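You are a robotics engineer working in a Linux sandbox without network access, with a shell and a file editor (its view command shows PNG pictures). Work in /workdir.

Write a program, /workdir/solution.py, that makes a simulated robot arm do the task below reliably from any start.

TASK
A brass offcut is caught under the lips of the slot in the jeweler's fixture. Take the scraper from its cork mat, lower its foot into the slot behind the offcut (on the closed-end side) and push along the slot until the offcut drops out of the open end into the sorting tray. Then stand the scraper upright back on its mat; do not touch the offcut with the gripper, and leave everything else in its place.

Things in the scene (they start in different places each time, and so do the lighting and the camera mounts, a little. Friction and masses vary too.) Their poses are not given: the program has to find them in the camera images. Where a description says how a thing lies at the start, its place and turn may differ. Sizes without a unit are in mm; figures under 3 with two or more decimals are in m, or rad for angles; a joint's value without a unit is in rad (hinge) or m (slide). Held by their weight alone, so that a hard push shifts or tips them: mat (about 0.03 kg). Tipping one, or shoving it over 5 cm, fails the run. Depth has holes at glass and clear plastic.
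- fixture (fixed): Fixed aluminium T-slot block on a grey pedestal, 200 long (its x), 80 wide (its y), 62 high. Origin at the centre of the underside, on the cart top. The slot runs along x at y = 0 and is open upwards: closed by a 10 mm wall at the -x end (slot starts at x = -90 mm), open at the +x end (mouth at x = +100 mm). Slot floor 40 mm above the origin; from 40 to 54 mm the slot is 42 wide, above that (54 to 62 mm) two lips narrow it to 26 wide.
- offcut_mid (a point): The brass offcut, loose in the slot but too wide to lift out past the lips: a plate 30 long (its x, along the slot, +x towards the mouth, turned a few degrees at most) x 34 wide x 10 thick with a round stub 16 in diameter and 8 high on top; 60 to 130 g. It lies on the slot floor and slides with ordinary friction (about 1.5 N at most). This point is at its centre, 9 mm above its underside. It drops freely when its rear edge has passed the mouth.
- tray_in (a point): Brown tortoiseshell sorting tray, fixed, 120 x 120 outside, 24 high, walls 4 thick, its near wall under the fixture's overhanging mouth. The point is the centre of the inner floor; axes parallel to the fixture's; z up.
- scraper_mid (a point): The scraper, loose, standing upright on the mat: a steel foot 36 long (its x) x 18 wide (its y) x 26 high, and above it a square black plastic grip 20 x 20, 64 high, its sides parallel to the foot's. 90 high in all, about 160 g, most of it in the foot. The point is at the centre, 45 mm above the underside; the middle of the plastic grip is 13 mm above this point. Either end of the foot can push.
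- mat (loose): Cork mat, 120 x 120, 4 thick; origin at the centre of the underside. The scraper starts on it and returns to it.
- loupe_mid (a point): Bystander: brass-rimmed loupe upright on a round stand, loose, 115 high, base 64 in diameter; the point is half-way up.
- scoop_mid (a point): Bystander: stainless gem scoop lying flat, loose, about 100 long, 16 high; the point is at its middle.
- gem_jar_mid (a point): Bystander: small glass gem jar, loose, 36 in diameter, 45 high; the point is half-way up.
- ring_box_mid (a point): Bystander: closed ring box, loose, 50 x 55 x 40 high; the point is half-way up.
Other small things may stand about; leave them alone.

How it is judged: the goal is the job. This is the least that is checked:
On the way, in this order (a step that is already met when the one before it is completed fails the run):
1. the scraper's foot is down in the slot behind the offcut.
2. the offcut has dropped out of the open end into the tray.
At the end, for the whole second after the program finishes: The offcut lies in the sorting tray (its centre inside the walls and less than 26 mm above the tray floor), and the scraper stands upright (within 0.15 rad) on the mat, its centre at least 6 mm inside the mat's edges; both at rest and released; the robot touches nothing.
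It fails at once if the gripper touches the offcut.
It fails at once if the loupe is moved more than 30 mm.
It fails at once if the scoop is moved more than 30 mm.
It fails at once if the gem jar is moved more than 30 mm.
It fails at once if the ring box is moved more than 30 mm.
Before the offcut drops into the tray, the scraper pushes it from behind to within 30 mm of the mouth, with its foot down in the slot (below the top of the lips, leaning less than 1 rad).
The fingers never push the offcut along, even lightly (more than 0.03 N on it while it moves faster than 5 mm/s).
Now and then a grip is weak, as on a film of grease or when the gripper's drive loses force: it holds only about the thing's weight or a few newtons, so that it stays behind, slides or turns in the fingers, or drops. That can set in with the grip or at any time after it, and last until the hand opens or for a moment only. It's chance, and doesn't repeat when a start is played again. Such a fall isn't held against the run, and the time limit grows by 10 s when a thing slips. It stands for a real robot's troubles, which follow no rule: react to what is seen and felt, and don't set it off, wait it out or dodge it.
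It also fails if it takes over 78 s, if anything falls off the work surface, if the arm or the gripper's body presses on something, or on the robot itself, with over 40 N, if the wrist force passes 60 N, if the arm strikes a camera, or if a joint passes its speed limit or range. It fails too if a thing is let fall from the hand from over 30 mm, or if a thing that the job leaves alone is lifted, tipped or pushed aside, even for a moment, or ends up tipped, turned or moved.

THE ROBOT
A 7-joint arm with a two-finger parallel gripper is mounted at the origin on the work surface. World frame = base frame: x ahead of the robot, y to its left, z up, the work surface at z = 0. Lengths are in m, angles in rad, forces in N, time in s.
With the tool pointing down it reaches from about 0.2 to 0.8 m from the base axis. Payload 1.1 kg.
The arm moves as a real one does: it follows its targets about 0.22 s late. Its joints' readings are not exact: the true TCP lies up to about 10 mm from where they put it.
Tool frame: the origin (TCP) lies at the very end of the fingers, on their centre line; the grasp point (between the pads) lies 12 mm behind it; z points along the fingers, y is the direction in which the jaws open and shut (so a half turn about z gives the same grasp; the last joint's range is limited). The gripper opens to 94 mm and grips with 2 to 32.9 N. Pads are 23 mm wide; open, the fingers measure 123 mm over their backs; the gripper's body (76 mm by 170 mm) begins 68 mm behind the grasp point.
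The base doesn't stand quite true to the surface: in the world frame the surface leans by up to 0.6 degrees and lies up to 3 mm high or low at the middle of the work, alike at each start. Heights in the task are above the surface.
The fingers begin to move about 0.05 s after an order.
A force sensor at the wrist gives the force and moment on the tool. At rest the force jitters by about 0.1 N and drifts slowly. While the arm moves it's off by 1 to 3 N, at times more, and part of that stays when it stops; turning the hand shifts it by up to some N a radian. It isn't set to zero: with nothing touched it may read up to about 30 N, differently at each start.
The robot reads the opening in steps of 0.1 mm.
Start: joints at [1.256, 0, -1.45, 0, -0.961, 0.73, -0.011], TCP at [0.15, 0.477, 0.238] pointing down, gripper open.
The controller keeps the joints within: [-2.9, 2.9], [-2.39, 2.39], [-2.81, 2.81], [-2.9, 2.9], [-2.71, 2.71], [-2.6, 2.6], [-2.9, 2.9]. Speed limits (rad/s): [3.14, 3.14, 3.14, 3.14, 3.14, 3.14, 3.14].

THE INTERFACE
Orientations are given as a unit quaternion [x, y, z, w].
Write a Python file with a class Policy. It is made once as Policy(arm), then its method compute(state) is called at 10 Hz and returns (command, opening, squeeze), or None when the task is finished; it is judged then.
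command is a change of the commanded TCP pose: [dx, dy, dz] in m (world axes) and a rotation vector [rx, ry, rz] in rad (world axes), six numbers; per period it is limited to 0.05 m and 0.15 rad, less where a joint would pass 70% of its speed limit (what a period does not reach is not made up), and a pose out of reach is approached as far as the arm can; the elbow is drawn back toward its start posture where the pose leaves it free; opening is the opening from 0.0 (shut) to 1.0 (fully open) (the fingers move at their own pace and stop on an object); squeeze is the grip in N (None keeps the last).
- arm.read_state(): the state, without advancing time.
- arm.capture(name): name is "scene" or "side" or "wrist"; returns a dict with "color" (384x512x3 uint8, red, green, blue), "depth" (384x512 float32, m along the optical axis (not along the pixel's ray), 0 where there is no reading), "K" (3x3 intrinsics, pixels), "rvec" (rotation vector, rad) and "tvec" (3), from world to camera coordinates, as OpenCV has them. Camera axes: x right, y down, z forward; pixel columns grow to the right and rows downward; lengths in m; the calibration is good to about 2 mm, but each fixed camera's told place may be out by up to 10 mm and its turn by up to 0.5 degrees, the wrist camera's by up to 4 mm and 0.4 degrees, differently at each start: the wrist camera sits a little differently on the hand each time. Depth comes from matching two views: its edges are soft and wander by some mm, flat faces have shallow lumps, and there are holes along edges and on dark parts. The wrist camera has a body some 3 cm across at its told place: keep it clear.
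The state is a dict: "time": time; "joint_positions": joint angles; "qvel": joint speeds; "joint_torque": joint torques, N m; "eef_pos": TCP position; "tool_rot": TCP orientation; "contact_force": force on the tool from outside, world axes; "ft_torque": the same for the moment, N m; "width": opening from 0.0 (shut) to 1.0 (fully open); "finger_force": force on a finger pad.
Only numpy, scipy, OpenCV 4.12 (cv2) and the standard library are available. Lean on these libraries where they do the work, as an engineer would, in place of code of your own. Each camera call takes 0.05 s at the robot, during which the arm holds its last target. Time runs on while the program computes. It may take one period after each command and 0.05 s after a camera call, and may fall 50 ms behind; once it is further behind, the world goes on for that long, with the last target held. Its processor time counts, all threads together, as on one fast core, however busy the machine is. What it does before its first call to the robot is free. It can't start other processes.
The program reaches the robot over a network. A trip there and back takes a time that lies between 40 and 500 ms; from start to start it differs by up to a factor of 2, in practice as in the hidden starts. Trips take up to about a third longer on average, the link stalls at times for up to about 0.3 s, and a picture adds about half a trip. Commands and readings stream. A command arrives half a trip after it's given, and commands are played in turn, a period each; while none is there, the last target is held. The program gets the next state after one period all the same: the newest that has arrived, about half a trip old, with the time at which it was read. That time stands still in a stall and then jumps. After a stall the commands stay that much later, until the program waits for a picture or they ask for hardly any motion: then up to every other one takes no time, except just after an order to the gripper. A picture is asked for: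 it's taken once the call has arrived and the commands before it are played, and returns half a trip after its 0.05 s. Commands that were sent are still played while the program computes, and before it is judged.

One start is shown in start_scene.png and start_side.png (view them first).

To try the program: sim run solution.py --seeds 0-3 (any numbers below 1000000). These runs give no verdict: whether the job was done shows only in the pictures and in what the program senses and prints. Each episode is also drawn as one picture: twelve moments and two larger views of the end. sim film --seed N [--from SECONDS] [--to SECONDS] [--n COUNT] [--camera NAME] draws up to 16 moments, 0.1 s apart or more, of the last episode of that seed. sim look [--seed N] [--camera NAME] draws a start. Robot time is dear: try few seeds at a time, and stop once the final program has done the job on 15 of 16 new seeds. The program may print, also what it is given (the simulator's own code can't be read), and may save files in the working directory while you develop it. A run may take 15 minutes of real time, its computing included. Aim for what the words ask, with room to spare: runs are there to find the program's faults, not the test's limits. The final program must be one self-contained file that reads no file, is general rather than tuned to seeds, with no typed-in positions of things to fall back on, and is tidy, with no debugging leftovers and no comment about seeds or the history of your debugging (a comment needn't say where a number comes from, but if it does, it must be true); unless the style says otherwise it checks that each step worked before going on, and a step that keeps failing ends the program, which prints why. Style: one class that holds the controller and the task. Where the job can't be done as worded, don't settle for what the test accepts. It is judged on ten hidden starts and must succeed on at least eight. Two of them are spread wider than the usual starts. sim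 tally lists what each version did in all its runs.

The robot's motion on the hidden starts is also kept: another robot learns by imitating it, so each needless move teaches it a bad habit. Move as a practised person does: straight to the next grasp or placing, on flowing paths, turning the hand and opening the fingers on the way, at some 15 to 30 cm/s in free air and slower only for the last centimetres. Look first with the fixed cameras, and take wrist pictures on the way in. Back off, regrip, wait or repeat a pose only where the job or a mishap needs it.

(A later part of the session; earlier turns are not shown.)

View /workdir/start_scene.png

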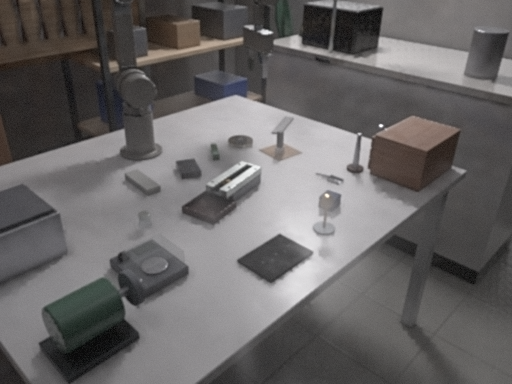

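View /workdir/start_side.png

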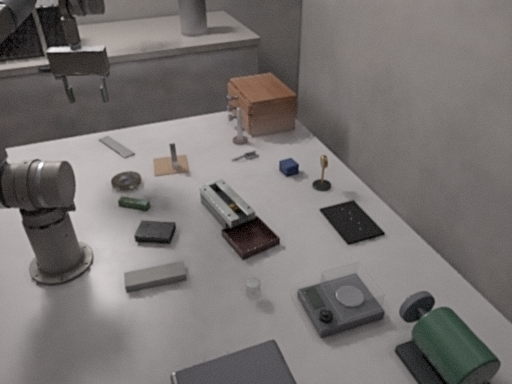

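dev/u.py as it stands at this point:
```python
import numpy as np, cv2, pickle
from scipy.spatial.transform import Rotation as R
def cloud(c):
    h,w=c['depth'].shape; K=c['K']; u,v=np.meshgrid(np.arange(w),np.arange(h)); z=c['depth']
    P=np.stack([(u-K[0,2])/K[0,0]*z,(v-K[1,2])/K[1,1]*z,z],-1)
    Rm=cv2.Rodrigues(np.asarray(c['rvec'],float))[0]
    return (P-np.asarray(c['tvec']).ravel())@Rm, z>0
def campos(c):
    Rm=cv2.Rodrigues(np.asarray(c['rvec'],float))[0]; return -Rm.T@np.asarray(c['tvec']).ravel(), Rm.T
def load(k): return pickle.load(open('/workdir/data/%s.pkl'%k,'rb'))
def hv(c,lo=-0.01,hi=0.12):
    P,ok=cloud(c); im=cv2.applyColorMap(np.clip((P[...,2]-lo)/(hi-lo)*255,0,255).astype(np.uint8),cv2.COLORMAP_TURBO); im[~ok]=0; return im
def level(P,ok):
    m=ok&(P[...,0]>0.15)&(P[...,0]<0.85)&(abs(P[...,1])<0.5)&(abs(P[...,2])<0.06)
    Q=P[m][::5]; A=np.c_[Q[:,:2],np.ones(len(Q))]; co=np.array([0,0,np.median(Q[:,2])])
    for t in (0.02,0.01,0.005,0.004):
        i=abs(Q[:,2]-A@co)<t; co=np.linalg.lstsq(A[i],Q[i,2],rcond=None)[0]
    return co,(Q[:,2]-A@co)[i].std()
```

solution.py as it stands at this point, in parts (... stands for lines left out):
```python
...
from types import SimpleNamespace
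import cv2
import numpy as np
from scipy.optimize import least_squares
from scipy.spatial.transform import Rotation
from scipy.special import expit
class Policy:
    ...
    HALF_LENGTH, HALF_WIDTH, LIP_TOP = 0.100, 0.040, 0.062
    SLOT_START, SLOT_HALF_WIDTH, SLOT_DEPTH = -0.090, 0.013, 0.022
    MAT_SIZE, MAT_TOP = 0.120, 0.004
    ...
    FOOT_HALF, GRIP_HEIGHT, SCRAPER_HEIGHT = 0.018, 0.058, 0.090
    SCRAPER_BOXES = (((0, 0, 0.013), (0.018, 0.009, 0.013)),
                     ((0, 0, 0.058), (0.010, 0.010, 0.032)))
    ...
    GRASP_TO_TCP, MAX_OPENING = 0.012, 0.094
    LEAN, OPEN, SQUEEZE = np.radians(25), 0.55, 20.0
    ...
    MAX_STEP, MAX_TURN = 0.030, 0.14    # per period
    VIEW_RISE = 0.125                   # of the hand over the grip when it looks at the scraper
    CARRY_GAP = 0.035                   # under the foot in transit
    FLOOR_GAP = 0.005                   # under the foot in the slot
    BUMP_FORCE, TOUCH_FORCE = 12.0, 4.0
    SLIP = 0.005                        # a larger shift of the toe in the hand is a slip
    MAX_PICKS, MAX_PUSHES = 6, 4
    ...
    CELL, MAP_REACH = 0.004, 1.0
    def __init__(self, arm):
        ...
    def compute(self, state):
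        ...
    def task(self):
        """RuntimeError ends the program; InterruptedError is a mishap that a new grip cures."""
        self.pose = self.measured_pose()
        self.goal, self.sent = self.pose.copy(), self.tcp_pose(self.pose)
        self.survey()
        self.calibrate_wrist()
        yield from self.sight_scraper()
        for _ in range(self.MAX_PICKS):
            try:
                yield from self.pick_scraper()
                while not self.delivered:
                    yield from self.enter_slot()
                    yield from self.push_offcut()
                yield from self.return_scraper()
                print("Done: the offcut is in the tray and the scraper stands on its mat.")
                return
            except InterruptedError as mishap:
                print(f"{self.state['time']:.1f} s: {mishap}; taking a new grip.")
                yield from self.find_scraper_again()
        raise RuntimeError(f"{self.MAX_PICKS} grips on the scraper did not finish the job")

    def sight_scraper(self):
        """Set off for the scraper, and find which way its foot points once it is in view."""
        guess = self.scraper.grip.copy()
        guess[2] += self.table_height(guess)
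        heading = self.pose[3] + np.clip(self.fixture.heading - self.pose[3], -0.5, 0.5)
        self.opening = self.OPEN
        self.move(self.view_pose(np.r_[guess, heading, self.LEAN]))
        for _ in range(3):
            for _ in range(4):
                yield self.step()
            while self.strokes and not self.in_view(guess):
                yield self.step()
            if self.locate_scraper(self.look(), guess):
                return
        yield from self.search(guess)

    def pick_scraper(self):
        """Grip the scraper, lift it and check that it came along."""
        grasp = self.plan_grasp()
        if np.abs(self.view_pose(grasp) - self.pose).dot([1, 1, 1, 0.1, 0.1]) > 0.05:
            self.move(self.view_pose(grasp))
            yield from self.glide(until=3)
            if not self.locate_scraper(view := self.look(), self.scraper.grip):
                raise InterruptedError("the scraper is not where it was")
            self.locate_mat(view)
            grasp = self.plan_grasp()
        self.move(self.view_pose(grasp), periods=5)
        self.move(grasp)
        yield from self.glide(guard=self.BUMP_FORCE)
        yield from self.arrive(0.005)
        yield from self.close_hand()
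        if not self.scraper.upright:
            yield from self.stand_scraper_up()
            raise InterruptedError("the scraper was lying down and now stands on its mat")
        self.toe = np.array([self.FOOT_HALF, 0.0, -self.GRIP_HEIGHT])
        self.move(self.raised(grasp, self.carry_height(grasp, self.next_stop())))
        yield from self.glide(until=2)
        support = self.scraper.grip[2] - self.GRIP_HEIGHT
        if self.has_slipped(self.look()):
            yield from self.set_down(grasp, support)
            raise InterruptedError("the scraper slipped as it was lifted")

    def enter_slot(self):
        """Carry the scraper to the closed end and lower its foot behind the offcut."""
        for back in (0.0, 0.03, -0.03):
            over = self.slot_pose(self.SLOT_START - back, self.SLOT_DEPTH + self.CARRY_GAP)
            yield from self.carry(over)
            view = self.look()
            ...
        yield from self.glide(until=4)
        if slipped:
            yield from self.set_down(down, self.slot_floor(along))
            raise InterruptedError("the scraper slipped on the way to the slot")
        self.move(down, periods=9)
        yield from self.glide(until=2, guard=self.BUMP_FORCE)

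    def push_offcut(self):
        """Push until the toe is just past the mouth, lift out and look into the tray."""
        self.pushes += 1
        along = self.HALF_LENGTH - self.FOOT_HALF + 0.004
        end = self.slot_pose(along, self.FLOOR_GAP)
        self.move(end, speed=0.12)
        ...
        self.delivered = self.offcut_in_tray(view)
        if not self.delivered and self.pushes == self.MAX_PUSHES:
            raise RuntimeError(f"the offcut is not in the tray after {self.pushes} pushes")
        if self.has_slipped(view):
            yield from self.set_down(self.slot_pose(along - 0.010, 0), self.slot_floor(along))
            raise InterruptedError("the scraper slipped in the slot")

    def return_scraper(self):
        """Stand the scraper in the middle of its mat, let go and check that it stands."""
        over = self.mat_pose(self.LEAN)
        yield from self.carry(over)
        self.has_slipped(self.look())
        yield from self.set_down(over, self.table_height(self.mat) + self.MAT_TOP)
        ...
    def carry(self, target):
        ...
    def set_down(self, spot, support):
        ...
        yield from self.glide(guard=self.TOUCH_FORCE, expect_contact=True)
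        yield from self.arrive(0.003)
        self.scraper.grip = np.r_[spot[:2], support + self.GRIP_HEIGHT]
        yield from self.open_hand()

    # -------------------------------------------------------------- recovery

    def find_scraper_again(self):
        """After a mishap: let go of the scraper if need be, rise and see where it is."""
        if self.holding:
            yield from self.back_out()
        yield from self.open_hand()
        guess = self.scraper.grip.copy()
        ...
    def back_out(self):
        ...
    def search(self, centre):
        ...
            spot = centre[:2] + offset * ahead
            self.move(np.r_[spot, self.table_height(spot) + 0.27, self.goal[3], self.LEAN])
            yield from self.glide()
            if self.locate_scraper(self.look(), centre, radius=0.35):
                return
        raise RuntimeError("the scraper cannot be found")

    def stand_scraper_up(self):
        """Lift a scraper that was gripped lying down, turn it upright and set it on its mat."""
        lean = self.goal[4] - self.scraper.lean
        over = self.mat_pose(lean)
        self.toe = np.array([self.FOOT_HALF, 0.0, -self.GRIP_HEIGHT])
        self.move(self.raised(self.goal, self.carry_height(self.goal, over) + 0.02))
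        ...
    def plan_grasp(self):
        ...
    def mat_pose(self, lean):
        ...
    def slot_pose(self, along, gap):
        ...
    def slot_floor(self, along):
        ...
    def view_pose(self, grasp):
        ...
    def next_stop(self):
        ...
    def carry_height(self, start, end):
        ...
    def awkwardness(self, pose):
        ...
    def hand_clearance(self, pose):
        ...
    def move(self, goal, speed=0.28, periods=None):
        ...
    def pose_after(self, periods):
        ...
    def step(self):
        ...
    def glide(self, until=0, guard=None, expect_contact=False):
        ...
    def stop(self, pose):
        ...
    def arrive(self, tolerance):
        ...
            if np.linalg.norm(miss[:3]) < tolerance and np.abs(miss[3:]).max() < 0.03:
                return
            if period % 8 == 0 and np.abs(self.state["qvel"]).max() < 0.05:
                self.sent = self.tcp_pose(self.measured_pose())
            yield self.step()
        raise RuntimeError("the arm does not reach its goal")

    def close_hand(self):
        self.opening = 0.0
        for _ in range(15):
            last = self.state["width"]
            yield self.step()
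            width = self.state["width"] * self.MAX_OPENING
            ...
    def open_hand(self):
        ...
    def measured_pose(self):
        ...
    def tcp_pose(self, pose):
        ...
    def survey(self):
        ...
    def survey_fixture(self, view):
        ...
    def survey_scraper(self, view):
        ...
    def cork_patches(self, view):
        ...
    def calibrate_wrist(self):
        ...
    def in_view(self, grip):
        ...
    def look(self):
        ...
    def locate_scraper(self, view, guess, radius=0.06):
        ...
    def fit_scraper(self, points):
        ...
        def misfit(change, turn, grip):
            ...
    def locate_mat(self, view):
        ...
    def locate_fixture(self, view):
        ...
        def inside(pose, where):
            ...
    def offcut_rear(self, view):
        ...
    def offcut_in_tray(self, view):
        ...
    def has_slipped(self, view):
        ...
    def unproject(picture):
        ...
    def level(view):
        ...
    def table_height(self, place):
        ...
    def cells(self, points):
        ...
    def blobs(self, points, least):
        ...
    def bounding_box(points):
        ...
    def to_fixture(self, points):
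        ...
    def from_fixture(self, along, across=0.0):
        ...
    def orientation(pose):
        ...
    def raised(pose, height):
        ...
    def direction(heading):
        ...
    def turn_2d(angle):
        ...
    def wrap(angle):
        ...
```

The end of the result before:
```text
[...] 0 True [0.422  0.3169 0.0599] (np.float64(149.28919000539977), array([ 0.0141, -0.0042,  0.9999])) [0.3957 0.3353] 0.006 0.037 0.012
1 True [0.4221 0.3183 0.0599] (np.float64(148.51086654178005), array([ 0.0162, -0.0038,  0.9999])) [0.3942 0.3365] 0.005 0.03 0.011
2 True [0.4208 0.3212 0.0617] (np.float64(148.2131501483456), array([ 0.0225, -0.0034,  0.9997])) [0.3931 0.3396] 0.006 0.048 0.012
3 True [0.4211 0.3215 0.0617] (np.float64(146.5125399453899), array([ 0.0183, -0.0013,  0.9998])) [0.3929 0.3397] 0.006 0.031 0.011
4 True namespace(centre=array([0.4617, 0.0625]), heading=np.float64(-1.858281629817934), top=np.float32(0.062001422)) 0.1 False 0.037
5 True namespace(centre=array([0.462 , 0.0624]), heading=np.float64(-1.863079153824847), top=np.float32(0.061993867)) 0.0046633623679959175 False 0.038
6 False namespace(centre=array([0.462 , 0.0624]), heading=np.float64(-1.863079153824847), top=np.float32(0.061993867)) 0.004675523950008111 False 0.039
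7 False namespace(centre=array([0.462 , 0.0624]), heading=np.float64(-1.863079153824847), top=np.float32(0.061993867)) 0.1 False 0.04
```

```bash
cd /workdir; python3 - <<'E'
s=open('solution.py').read()
old=s[s.index("        if np.abs(self.view_pose(grasp) - self.pose)"):s.index("        self.move(self.view_pose(grasp), periods=5)")]
new='''        for _ in range(3):
            if np.abs(self.view_pose(grasp) - self.pose) @ [1, 1, 1, 0.15, 0.15] < 0.08:
                break
            self.move(self.view_pose(grasp))
            yield from self.glide(until=3)
            view = self.look()
            if not self.locate_scraper(view, self.scraper.grip):
                raise InterruptedError("the scraper is not where it was")
            self.locate_mat(view)
            grasp = self.plan_grasp()
'''
open('solution.py','w').write(s.replace(old,new))
E
cat > dev/tail.py <<'E'

import pickle, glob, time as _t
Base=Policy
np.set_printoptions(precision=4,suppress=True,linewidth=200)
class Tap:
    def __init__(s,arm,p): s.arm=arm;s.p=p;s.pics=[]
    def capture(s,n):
        c=dict(s.arm.capture(n));s.pics.append((n,s.p.state['time'],c));return c
class Policy(Base):
    def __init__(s,arm):
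        Base.__init__(s,Tap(arm,s));s.log=[];s.notes=[];s.phase='start'
        for n in ('pick_scraper','enter_slot','push_offcut','return_scraper','set_down','close_hand','open_hand','find_scraper_again','search','stand_scraper_up'):
            def w(*a,f=getattr(s,n),n=n,**k):
                s.phase=n; s.notes.append('%s@%.1f'%(n,s.state['time'])); return f(*a,**k)
            setattr(s,n,w)
    def has_slipped(s,v):
        r=Base.has_slipped(s,v);print('%.1f toe'%s.state['time'],(s.toe*1000).round(1),r);return r
    def locate_scraper(s,v,*a,**k):
        r=Base.locate_scraper(s,v,*a,**k);print('%.1f scraper'%s.state['time'],r,r and (s.scraper.grip,round(np.degrees(np.arctan2(*s.scraper.axes[1::-1,0]))%180),s.scraper.axes[:,2]));return r
    def locate_fixture(s,v):
        r=Base.locate_fixture(s,v);print('%.1f fixture'%s.state['time'],r,s.fixture.centre,round(s.fixture.heading,3),'rear %.3f'%s.offcut_rear(v));return r
    def inject(s,r): return r
    def compute(s,st):
        r=Base.compute(s,st)
        if r is not None: r=s.inject(r)
        s.log.append((st,s.pose.copy(),s.phase,s.holding))
        if r is None:
            k=len(glob.glob('/workdir/data/r*.pkl'));print('r%03d'%k,*s.notes)
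            pickle.dump((s.log,s.arm.pics),open('/workdir/data/r%03d.pkl'%k,'wb'))
        return r
E
cat > dev/go.sh <<'E'
#!/bin/bash
cd /workdir; cat solution.py dev/tail.py $2 > dev/traced.py; sim run dev/traced.py --seeds $1
E
chmod +x dev/go.sh
cat > dev/show.py <<'E'
import sys
from u import *
np.set_printoptions(precision=1,suppress=True,linewidth=200)
log,pics=load(sys.argv[1])
ims=[]
for n,t,c in pics:
    im=c['color'][...,::-1].copy();cv2.putText(im,'%.1f'%t,(5,20),0,.6,(0,255,255),2);ims.append(im)
while len(ims)%4: ims.append(ims[0]*0)
cv2.imwrite('../pics/a.png',np.vstack([np.hstack(ims[i:i+4]) for i in range(0,len(ims),4)]))
if len(sys.argv)>2:
  a,b=map(float,sys.argv[2:4]);f0=log[0][0]['contact_force'];pg=None
  for st,p,ph,h in log:
    r=R.from_quat(st['tool_rot']);g=st['eef_pos']-r.apply([0,0,.012])
    v=0 if pg is None else np.linalg.norm(g-pg[0])/max(st['time']-pg[1],1e-3);pg=g,st['time']
    if a<=st['time']<=b: print('%.2f %-8s'%(st['time'],ph[:8]),p[:3]*1000,'%.2f'%p[3],(g-p[:3])*1000,'v%.2f'%v,st['contact_force']-f0,'w%.1f ff%.1f'%(st['width']*94,st['finger_force']))
E
dev/go.sh 0; cd dev; python3 show.py r000 0 99
```

View /workdir/pics/a.png

```text
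seed 0: ran (16.81 s)
  peaks (forces smoothed over 0.04 s; joint_speed as a share of its limit): {'wrist_N': 39.24, 'joint_speed': 0.32}
  printed:
    1.2 scraper True (array([0.422 , 0.3173, 0.0601]), 146, array([0.013 , 0.0109, 0.9999]))
    2.7 scraper True (array([0.4209, 0.3222, 0.0617]), 147, array([0.0215, 0.0028, 0.9998]))
    5.0 toe [ 17.3   0.3 -56.9] False
    6.2 fixture True [0.4622 0.0624] -1.853 rear 0.100
    6.2 toe [ 17.3  -0.1 -57.1] False
    9.8 toe [ 17.3   0.2 -57.3] False
    11.8 toe [ 17.2   0.4 -56.9] False
    Giving up: the arm does not reach its goal.
    r000 pick_scraper@1.2 close_hand@4.0 enter_slot@5.0 push_offcut@7.3 return_scraper@9.8 set_down@11.8
seed 0 drawn, picture: /workdir/pics/film_11_0.png
1 run
0.00 start    [151.5 475.4 249.2] 1.26 [-2.1  1.4  0.5] v0.00 [0. 0. 0.] w94.0 ff0.0
0.38 start    [157.5 471.5 247.7] 1.25 [-8.1  5.2  2. ] v0.00 [ 0.  -0.1 -0. ] w94.0 ff0.0
0.48 start    [166.9 465.3 245.3] 1.23 [-17.5  11.4   4.3] v0.00 [ 0.  -0.1 -0.1] w88.4 ff0.0
0.59 start    [179.2 457.3 242.3] 1.21 [-29.8  19.4   7.4] v0.00 [-0.1  0.1 -0.1] w68.6 ff0.0
0.69 start    [194.1 447.6 238.6] 1.18 [-42.5  27.7  11.1] v0.03 [-1.   0.4 -0.1] w54.2 ff0.0
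0.79 start    [211.  436.6 234.4] 1.15 [-53.2  34.3  13.7] v0.08 [-0.7  0.5 -0.5] w52.0 ff0.0
0.89 start    [229.5 424.5 229.8] 1.11 [-62.   39.9  15.5] v0.12 [-0.5 -0.3 -0.9] w51.7 ff0.0
0.99 start    [249.1 411.7 224.9] 1.07 [-69.1  45.1  17.5] v0.15 [ 0.1  0.4 -0.6] w51.7 ff0.0
1.09 start    [269.4 398.5 219.8] 1.04 [-74.9  49.3  18.9] v0.18 [-0.   0.1 -0.4] w51.7 ff0.0
1.19 pick_scr [290.  385.4 214.7] 0.98 [-79.3  52.   19.8] v0.20 [ 0.4 -0.  -0.6] w51.7 ff0.0
1.48 pick_scr [310.3 372.8 209.7] 0.89 [-50.9  33.3  12.4] v0.21 [ 1.6 -0.5 -1.1] w51.7 ff0.0
1.57 pick_scr [329.9 361.1 204.8] 0.77 [-63.6  39.9  15.9] v0.09 [ 0.1 -0.  -1.1] w51.7 ff0.0
1.68 pick_scr [348.4 350.4 200.2] 0.63 [-71.8  44.2  19.1] v0.12 [ 0.2 -0.4 -1. ] w51.7 ff0.0
1.77 pick_scr [363.8 341.8 196.4] 0.50 [-70.6  42.1  19.2] v0.20 [ 0.6  0.5 -1.5] w51.7 ff0.0
1.88 pick_scr [377.1 334.7 193.1] 0.36 [-64.7  36.2  17.7] v0.24 [ 2.  -1.  -1.4] w51.7 ff0.0
1.98 pick_scr [388.3 329.  190.3] 0.22 [-58.3  30.6  15.5] v0.22 [ 2.1 -1.9 -1.6] w51.7 ff0.0
2.07 pick_scr [397.6 324.6 188. ] 0.08 [-51.8  25.8  13.5] v0.20 [ 2.7 -2.3 -2.2] w51.7 ff0.0
2.17 pick_scr [404.6 321.8 186.3] -0.06 [-42.3  19.2  10.8] v0.18 [ 2.1 -2.2 -1.9] w51.7 ff0.0
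2.27 pick_scr [408.8 320.9 185.3] -0.20 [-33.4  12.9   8.2] v0.15 [ 3.7 -2.3 -1.6] w51.7 ff0.0
2.38 pick_scr [409.4 322.1 185.1] -0.32 [-22.9   5.8   5.3] v0.13 [ 2.8 -3.7 -2.1] w51.7 ff0.0
2.48 pick_scr [409.5 323.5 185.1] -0.43 [-13.9  -0.1   4.5] v0.10 [ 2.7 -4.2 -2.7] w51.7 ff0.0
2.58 pick_scr [409.5 324.6 185.1] -0.51 [-5.1 -2.8  2.8] v0.09 [ 3.7 -4.8 -1.9] w51.7 ff0.0
2.67 pick_scr [409.9 325.6 180.7] -0.57 [-2.1 -5.2  4. ] v0.05 [ 3.6 -5.2 -2.7] w51.7 ff0.0
2.95 pick_scr [410.8 326.3 169. ] -0.59 [-0.4 -4.8 15.9] v0.01 [ 3.5 -6.4 -1.9] w51.7 ff0.0
3.04 pick_scr [412.2 326.5 152.1] -0.58 [-1.3 -4.3 32.7] v0.01 [ 3.3 -6.5 -1.8] w51.7 ff0.0
3.15 pick_scr [413.9 326.3 132. ] -0.57 [-2.9 -2.  50.7] v0.03 [ 3.3 -6.8 -2.2] w51.7 ff0.0
3.25 pick_scr [416.  325.4 110.9] -0.57 [-4.8  0.1 65.9] v0.06 [ 3.1 -7.  -1.4] w51.7 ff0.0
3.35 pick_scr [418.  324.1  90.9] -0.57 [-5.9  2.1 76.5] v0.09 [ 2.7 -7.6 -1.4] w51.7 ff0.0
3.45 pick_scr [419.6 323.   74.7] -0.57 [-5.5  4.1 78.6] v0.14 [ 2.8 -6.8 -0.9] w51.7 ff0.0
3.55 pick_scr [420.7 322.4  64.3] -0.57 [-5.5  5.1 68.6] v0.20 [ 3.4 -7.4 -2.8] w51.7 ff0.0
3.65 pick_scr [420.9 322.2  61.7] -0.57 [-4.6  4.7 49.8] v0.21 [ 2.6 -6.7 -2.8] w51.7 ff0.0
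3.75 pick_scr [420.9 322.2  61.7] -0.57 [-3.3  3.7 30.8] v0.19 [ 3.  -6.7 -2.9] w51.7 ff0.0
3.85 pick_scr [420.9 322.2  61.7] -0.57 [-2.   2.3 15.9] v0.15 [ 3.4 -7.  -2.5] w51.7 ff0.0
3.95 pick_scr [420.9 322.2  61.7] -0.57 [-1.1  1.2  7. ] v0.09 [ 3.  -6.6 -2.8] w51.7 ff0.0
4.05 close_ha [420.9 322.2  61.7] -0.57 [-0.3  0.9  3.4] v0.04 [ 3.1 -6.7 -2.4] w51.7 ff0.0
4.15 close_ha [420.9 322.2  61.7] -0.57 [0.2 0.8 2.3] v0.01 [ 3.  -6.6 -2.2] w51.7 ff0.0
4.25 close_ha [420.9 322.2  61.7] -0.57 [0.4 0.7 1.8] v0.01 [ 3.2 -6.7 -2.1] w43.5 ff0.0
4.34 close_ha [420.9 322.2  61.7] -0.57 [0.5 0.7 1.5] v0.00 [ 3.1 -6.7 -2.3] w26.3 ff0.0
4.44 close_ha [420.9 322.2  66.9] -0.57 [ 0.5  0.7 -3.8] v0.00 [ 3.  -7.  -0.2] w20.0 ff19.9
4.55 close_ha [420.9 322.2  80.3] -0.57 [  0.5   0.7 -17.2] v0.00 [ 2.7 -6.9  0.3] w20.0 ff19.9
4.64 close_ha [420.9 322.2  98.5] -0.57 [  0.5   0.7 -35.4] v0.00 [ 2.5 -7.2  0.5] w20.0 ff19.9
4.75 close_ha [420.9 322.2 118.3] -0.57 [  0.4   0.6 -55.2] v0.00 [ 4.1 -6.6 -0.2] w20.0 ff19.9
4.85 close_ha [420.9 322.2 136.3] -0.57 [ -3.2  -1.  -71.5] v0.04 [ 2.8 -7.6 -5.3] w20.0 ff19.9
4.95 enter_sl [421.9 319.6 149.2] -0.59 [ -5.2   1.1 -71.5] v0.13 [ 3.1 -6.9 -4.6] w20.0 ff19.9
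5.22 enter_sl [424.5 312.4 153.7] -0.64 [ -1.9   9.9 -26.1] v0.19 [ 3.7 -7.3 -2.6] w20.0 ff19.9
5.31 enter_sl [428.5 301.3 153.6] -0.72 [ -6.3  20.6 -19.9] v0.07 [ 3.5 -6.9 -4.2] w20.0 ff19.9
5.42 enter_sl [433.7 287.2 153.4] -0.82 [-12.   32.6 -13.5] v0.06 [ 2.7 -6.5 -4.5] w20.0 ff19.9
5.51 enter_sl [439.7 270.7 153.2] -0.94 [-15.8  46.4  -5.4] v0.09 [ 2.4 -7.2 -3.9] w20.0 ff19.9
5.62 enter_sl [446.2 252.7 153. ] -1.08 [-17.1  57.9   3. ] v0.11 [ 2.7 -6.2 -2.9] w20.0 ff19.9
5.72 enter_sl [453.1 233.9 152.7] -1.21 [-19.9  65.6   4.8] v0.12 [ 3.1 -8.  -3. ] w20.0 ff19.9
5.82 enter_sl [459.9 215.1 152.5] -1.35 [-22.   70.4   5.4] v0.15 [ 2.6 -8.1 -3.3] w20.0 ff19.9
5.92 enter_sl [466.4 197.1 152.3] -1.48 [-23.2  72.2   5.7] v0.17 [ 2.6 -8.6 -3.1] w20.0 ff19.9
6.02 enter_sl [472.4 180.6 152.1] -1.60 [-23.8  70.9   5.9] v0.19 [ 1.6 -8.3 -3.2] w20.0 ff19.9
6.12 enter_sl [477.6 166.5 151.9] -1.71 [-23.2  66.7   5.9] v0.19 [ 0.8 -8.7 -3.6] w20.0 ff19.9
6.22 enter_sl [480.9 152.8 151.8] -1.79 [-19.8  62.1   5.9] v0.19 [  0.3 -10.8  -3.2] w20.0 ff19.9
6.47 enter_sl [481.8 138.9 151.7] -1.84 [-7.4 37.2  5.6] v0.16 [ -1.3 -10.4  -3.7] w20.0 ff19.9
6.58 enter_sl [480.6 127.7 149.9] -1.86 [-3.5 41.4  7.2] v0.07 [-1.4 -9.4 -3.6] w20.0 ff19.9
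6.67 enter_sl [478.4 119.1 145.2] -1.85 [ 0.7 42.9 10.7] v0.08 [-1.  -9.1 -3.6] w20.0 ff19.9
6.78 enter_sl [476.7 112.4 138.4] -1.85 [ 4.  39.  17.1] v0.11 [-1.5 -9.5 -3.8] w20.0 ff19.9
6.87 enter_sl [476.  109.7 130.3] -1.85 [ 5.3 30.8 23.9] v0.12 [-1.4 -9.2 -2.7] w20.0 ff19.9
6.97 enter_sl [476.  109.7 121.8] -1.85 [ 4.3 18.9 28.6] v0.12 [-1.5 -9.5 -3.1] w20.0 ff19.9
7.08 enter_sl [476.  109.7 113.7] -1.85 [ 2.5  9.8 30.9] v0.11 [-1.5 -9.5 -3.2] w20.0 ff19.9
7.17 enter_sl [476.  109.7 106.9] -1.85 [ 1.5  4.2 31.9] v0.08 [-1.9 -9.2 -3.5] w20.0 ff19.9
7.28 push_off [475.7 108.7 102.2] -1.85 [ 2.   2.7 31. ] v0.06 [-1.5 -9.6 -3.6] w20.0 ff19.9
7.37 push_off [474.9 105.7 100.5] -1.85 [ 2.6  4.8 25.2] v0.08 [-1.4 -9.3 -3.5] w20.0 ff19.9
7.47 push_off [473.5 101.  100.4] -1.85 [ 3.1  9.3 15.6] v0.09 [-1.6 -9.1 -3.9] w20.0 ff19.9
7.58 push_off [471.7  94.8 100.4] -1.85 [ 4.3 15.   8.5] v0.07 [-1.3 -9.  -4.3] w20.0 ff19.9
7.67 push_off [469.6  87.4 100.4] -1.85 [ 5.8 20.8  4.1] v0.05 [-1.8 -9.1 -4. ] w20.0 ff19.9
7.77 push_off [467.1  78.9 100.4] -1.85 [ 7.5 26.3  2.2] v0.04 [-1.6 -8.9 -3.7] w20.0 ff19.9
7.88 push_off [464.4  69.6 100.4] -1.85 [ 9.8 30.1  0.5] v0.05 [-1.4 -8.7 -3.4] w20.0 ff19.9
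7.97 push_off [461.6  59.8 100.4] -1.85 [12.  33.3 -1.2] v0.07 [-1.4 -9.5 -3.8] w20.0 ff19.9
8.07 push_off [458.6  49.6 100.4] -1.85 [11.6 37.1 -1.9] v0.08 [-2.  -8.7 -3.8] w20.0 ff19.9
8.17 push_off [455.6  39.3 100.3] -1.85 [11.9 39.3 -1. ] v0.09 [-2.1 -9.3 -3.6] w20.0 ff19.9
8.28 push_off [452.7  29.1 100.3] -1.85 [12.2 39.8  0.2] v0.09 [-1.4 -9.1 -3.7] w20.0 ff19.9
8.38 push_off [449.8  19.2 100.3] -1.85 [12.2 40.1  0.8] v0.10 [-1.8 -9.7 -3.9] w20.0 ff19.9
8.47 push_off [447.1  10.  100.3] -1.85 [12.3 40.5  1.1] v0.10 [-1.9 -9.4 -3.7] w20.0 ff19.9
8.57 push_off [444.7   1.5 100.3] -1.85 [11.8 38.4  1.5] v0.10 [-1.5 -9.4 -4.3] w20.0 ff19.9
8.67 push_off [442.5  -6.  100.3] -1.85 [11.2 36.6  1.5] v0.11 [-1.6 -9.6 -4.2] w20.0 ff19.9
8.78 push_off [440.7 -12.1 100.3] -1.85 [ 9.7 31.8  1.2] v0.11 [-0.5 -9.4 -3.8] w20.0 ff19.9
8.88 push_off [439.4 -16.9 100.2] -1.85 [ 8.3 27.6  1. ] v0.09 [-1.7 -9.3 -4.2] w20.0 ff19.9
8.97 push_off [438.5 -19.8 100.2] -1.85 [ 6.5 22.4  0.7] v0.09 [ -1.6 -10.   -3.2] w20.0 ff19.9
9.07 push_off [438.2 -20.9 100.2] -1.85 [ 4.5 16.9  0.5] v0.08 [-2.1 -9.8 -3.6] w20.0 ff19.9
9.18 push_off [438.2 -20.9 103.1] -1.85 [ 2.1 10.3 -2.6] v0.06 [-1.7 -9.6 -3.6] w19.9 ff20.0
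9.28 push_off [438.2 -20.9 110.6] -1.85 [  0.4   6.  -10.1] v0.05 [-1.7 -9.4 -3.2] w19.9 ff20.0
9.37 push_off [438.2 -20.9 120.7] -1.85 [ -0.6   3.4 -20.3] v0.03 [-1.3 -9.4 -3.8] w19.9 ff20.0
9.45 push_off [438.2 -20.9 131.8] -1.85 [ -1.5   2.4 -31.1] v0.02 [-1.8 -9.4 -3.8] w19.9 ff20.0
9.57 push_off [438.2 -20.9 141.9] -1.85 [ -1.5   1.6 -37.8] v0.03 [-1.5 -9.5 -4.4] w19.9 ff20.0
9.68 push_off [438.2 -20.9 149.4] -1.85 [ -1.2   1.3 -38.6] v0.07 [ -1.4 -10.   -3.5] w19.9 ff20.0
9.78 return_s [437.9 -18.6 152.3] -1.85 [ -0.1  -1.4 -31.6] v0.10 [-1.6 -9.4 -3.8] w19.9 ff20.0
10.05 return_s [437.1 -12.1 152.4] -1.85 [ 1.8 -8.5 -6.6] v0.09 [-1.8 -8.9 -3.5] w19.9 ff20.0
10.16 return_s [435.8  -1.8 152.6] -1.84 [  2.8 -18.7  -3.8] v0.03 [-1.5 -9.  -3.7] w19.9 ff20.0
10.25 return_s [434.1  11.9 152.8] -1.83 [  3.9 -32.1  -2.5] v0.02 [-2.  -9.3 -3.6] w19.9 ff20.0
10.36 return_s [432.1  28.5 153.1] -1.82 [  5.7 -47.6  -0.7] v0.02 [ -1.7 -10.5  -3.8] w19.9 ff20.0
10.46 return_s [429.7  47.6 153.5] -1.80 [  8.5 -60.5   2. ] v0.07 [-1.6 -9.6 -3.9] w19.9 ff20.0
10.56 return_s [427.1  68.8 153.9] -1.79 [ 11.2 -71.1   2.8] v0.11 [-1.  -9.9 -3.3] w19.9 ff20.0
10.66 return_s [424.2  91.7 154.3] -1.77 [ 11.  -79.    1.2] v0.15 [ -0.9 -10.4  -3.4] w19.9 ff20.0
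10.76 return_s [421.2 115.7 154.7] -1.75 [ 11.5 -86.4   0.5] v0.17 [ -2.1 -10.3  -2.9] w19.9 ff20.0
10.86 return_s [418.2 140.6 155.1] -1.74 [ 12.4 -92.7   0.2] v0.19 [ -1.8 -10.2  -3.8] w19.9 ff20.0
10.96 return_s [415.  165.7 155.6] -1.72 [ 13.2 -97.3   0.1] v0.21 [-0.4 -9.7 -4. ] w19.9 ff20.0
11.06 return_s [411.9 190.8 156.1] -1.70 [  13.4 -100.    -0.1] v0.23 [-0.7 -9.4 -3.4] w19.9 ff20.0
11.16 return_s [408.9 215.4 156.5] -1.68 [  12.8 -100.7   -0.2] v0.24 [-1.9 -8.9 -4.3] w19.9 ff20.0
11.26 return_s [405.9 239.  156.9] -1.66 [ 11.7 -99.4  -0.3] v0.25 [ -1.7 -10.2  -3.4] w19.9 ff20.0
11.36 return_s [403.2 261.2 157.3] -1.65 [ 11.2 -96.6  -0.2] v0.25 [ -1.1 -10.1  -3.6] w19.9 ff20.0
11.46 return_s [400.6 281.6 157.7] -1.63 [  9.  -91.8  -0.3] v0.26 [ -0.5 -10.1  -4.6] w19.9 ff20.0
11.56 return_s [398.4 299.7 158. ] -1.62 [  7.  -85.2  -0.6] v0.25 [-1.5 -9.7 -3.6] w19.9 ff20.0
11.66 return_s [396.5 315.1 158.3] -1.61 [  5.9 -76.6   0.1] v0.24 [ -0.6 -10.   -3. ] w19.9 ff20.0
11.76 return_s [394.9 327.4 158.5] -1.60 [  4.6 -67.2   0.4] v0.22 [-0.7 -9.9 -3.2] w19.9 ff20.0
11.85 set_down [393.9 336.1 153.5] -1.59 [  3.2 -57.7   5.7] v0.20 [-1.1 -9.9 -3.2] w19.9 ff20.0
12.12 set_down [393.3 340.9 140.2] -1.59 [ -1.2 -21.8  19.8] v0.15 [-0.3 -9.1 -3.7] w19.9 ff20.0
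12.22 set_down [393.2 341.6 121.9] -1.59 [ -0.2 -17.   37.8] v0.06 [-0.6 -9.4 -3.3] w19.9 ff20.0
12.32 set_down [393.2 341.6 102.2] -1.59 [  0.7 -11.5  55.2] v0.06 [-0.6 -8.9 -3.1] w19.9 ff20.0
12.43 set_down [393.2 341.6  84.3] -1.59 [ 2.1 -5.6 67. ] v0.09 [-1.1 -8.9 -3.9] w19.9 ff20.0
12.53 set_down [393.2 341.6  70.8] -1.59 [ 5.1 -1.9 69.7] v0.12 [-0.3 -8.1 -2.8] w19.9 ff20.0
12.62 set_down [393.2 341.6  64.8] -1.59 [ 3.7 -0.8 58.7] v0.19 [-0.8 -9.  -3. ] w19.9 ff20.0
12.72 set_down [393.2 341.6  62.7] -1.59 [ 1.5 -0.1 39.5] v0.20 [-0.6 -9.5 -3.6] w19.9 ff20.0
12.82 set_down [393.2 341.6  61. ] -1.59 [ 0.5 -0.  24.6] v0.17 [-0.5 -9.5 -4.2] w19.9 ff20.0
12.93 set_down [393.2 341.6  60.2] -1.59 [-0.  -0.  13.8] v0.12 [-0.4 -9.8 -4.3] w19.9 ff20.0
13.03 set_down [393.2 341.6  60.2] -1.59 [0.1 0.1 7.7] v0.06 [-0.3 -9.9 -4. ] w19.9 ff20.0
13.12 set_down [393.2 341.6  60.2] -1.59 [0.4 0.4 4.6] v0.03 [-0.5 -9.4 -3.4] w19.9 ff20.0
13.22 set_down [393.2 341.6  60.2] -1.59 [0.6 0.7 3.1] v0.02 [ -1.4 -10.9   1.8] w19.9 ff20.0
13.32 set_down [393.2 341.6  60.2] -1.59 [0.8 0.9 3.1] v0.00 [ -2.2 -11.4   2.5] w19.9 ff20.0
13.42 set_down [393.2 341.6  60.2] -1.59 [0.9 1.1 3. ] v0.00 [ -2.7 -11.6   5.8] w19.9 ff20.0
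13.53 set_down [393.2 341.6  60.2] -1.59 [0.9 1.3 3. ] v0.00 [ -3.1 -11.7   6.6] w19.9 ff20.0
13.62 set_down [393.2 341.6  60.2] -1.59 [1.  1.3 3. ] v0.00 [ -3.5 -11.9   7.1] w19.9 ff20.0
13.72 set_down [393.2 341.6  60.2] -1.59 [1.1 1.4 2.9] v0.00 [ -3.8 -11.8   7.4] w19.9 ff20.0
13.82 set_down [393.2 341.6  60.2] -1.59 [1.1 1.5 2.9] v0.00 [ -3.7 -11.7   7.7] w19.9 ff20.0
13.93 set_down [393.2 341.6  60.2] -1.59 [1.2 1.6 2.9] v0.00 [ -3.9 -11.8   9.1] w19.9 ff20.0
14.03 set_down [393.2 341.6  60.2] -1.59 [1.2 1.9 2.8] v0.00 [ -4.1 -12.1  14.1] w20.0 ff20.0
14.12 set_down [393.2 341.6  60.2] -1.59 [1.3 2.2 2.7] v0.00 [ -4.5 -12.7  17.4] w20.0 ff20.0
14.22 set_down [393.2 341.6  60.2] -1.59 [1.3 2.3 2.7] v0.00 [ -4.9 -13.2  19.1] w20.0 ff20.0
14.32 set_down [393.2 341.6  60.2] -1.59 [1.3 2.3 2.7] v0.00 [ -4.7 -13.2  19.5] w20.0 ff20.0
14.43 set_down [393.2 341.6  60.2] -1.59 [1.4 2.3 2.7] v0.00 [ -5.4 -13.9  20.5] w20.0 ff20.1
14.53 set_down [393.2 341.6  60.2] -1.59 [1.4 2.4 2.7] v0.00 [ -5.8 -14.2  21.3] w20.0 ff20.1
14.62 set_down [393.2 341.6  60.2] -1.59 [1.4 2.4 2.7] v0.00 [ -6.  -14.5  21.6] w20.0 ff20.1
14.72 set_down [393.2 341.6  60.2] -1.59 [1.5 2.4 2.6] v0.00 [ -6.2 -14.3  23.1] w20.0 ff20.1
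14.82 set_down [393.2 341.6  60.2] -1.59 [1.6 2.5 2.5] v0.00 [ -6.5 -13.6  28.9] w20.0 ff20.1
14.93 set_down [393.2 341.6  60.2] -1.59 [1.7 2.5 2.4] v0.00 [ -6.9 -13.5  31.7] w20.0 ff20.1
15.03 set_down [393.2 341.6  60.2] -1.59 [1.7 2.5 2.4] v0.00 [ -7.5 -13.7  33.8] w20.0 ff20.1
15.12 set_down [393.2 341.6  60.2] -1.59 [1.8 2.5 2.4] v0.00 [ -7.5 -14.2  34. ] w20.1 ff20.1
15.22 set_down [393.2 341.6  60.2] -1.59 [1.8 2.6 2.4] v0.00 [ -7.7 -14.3  34.9] w20.1 ff20.1
15.32 set_down [393.2 341.6  60.2] -1.59 [1.8 2.6 2.4] v0.00 [ -7.9 -14.4  35.2] w20.1 ff20.1
15.43 set_down [393.2 341.6  60.2] -1.59 [1.9 2.6 2.3] v0.00 [ -7.9 -14.1  35.1] w20.1 ff20.1
```

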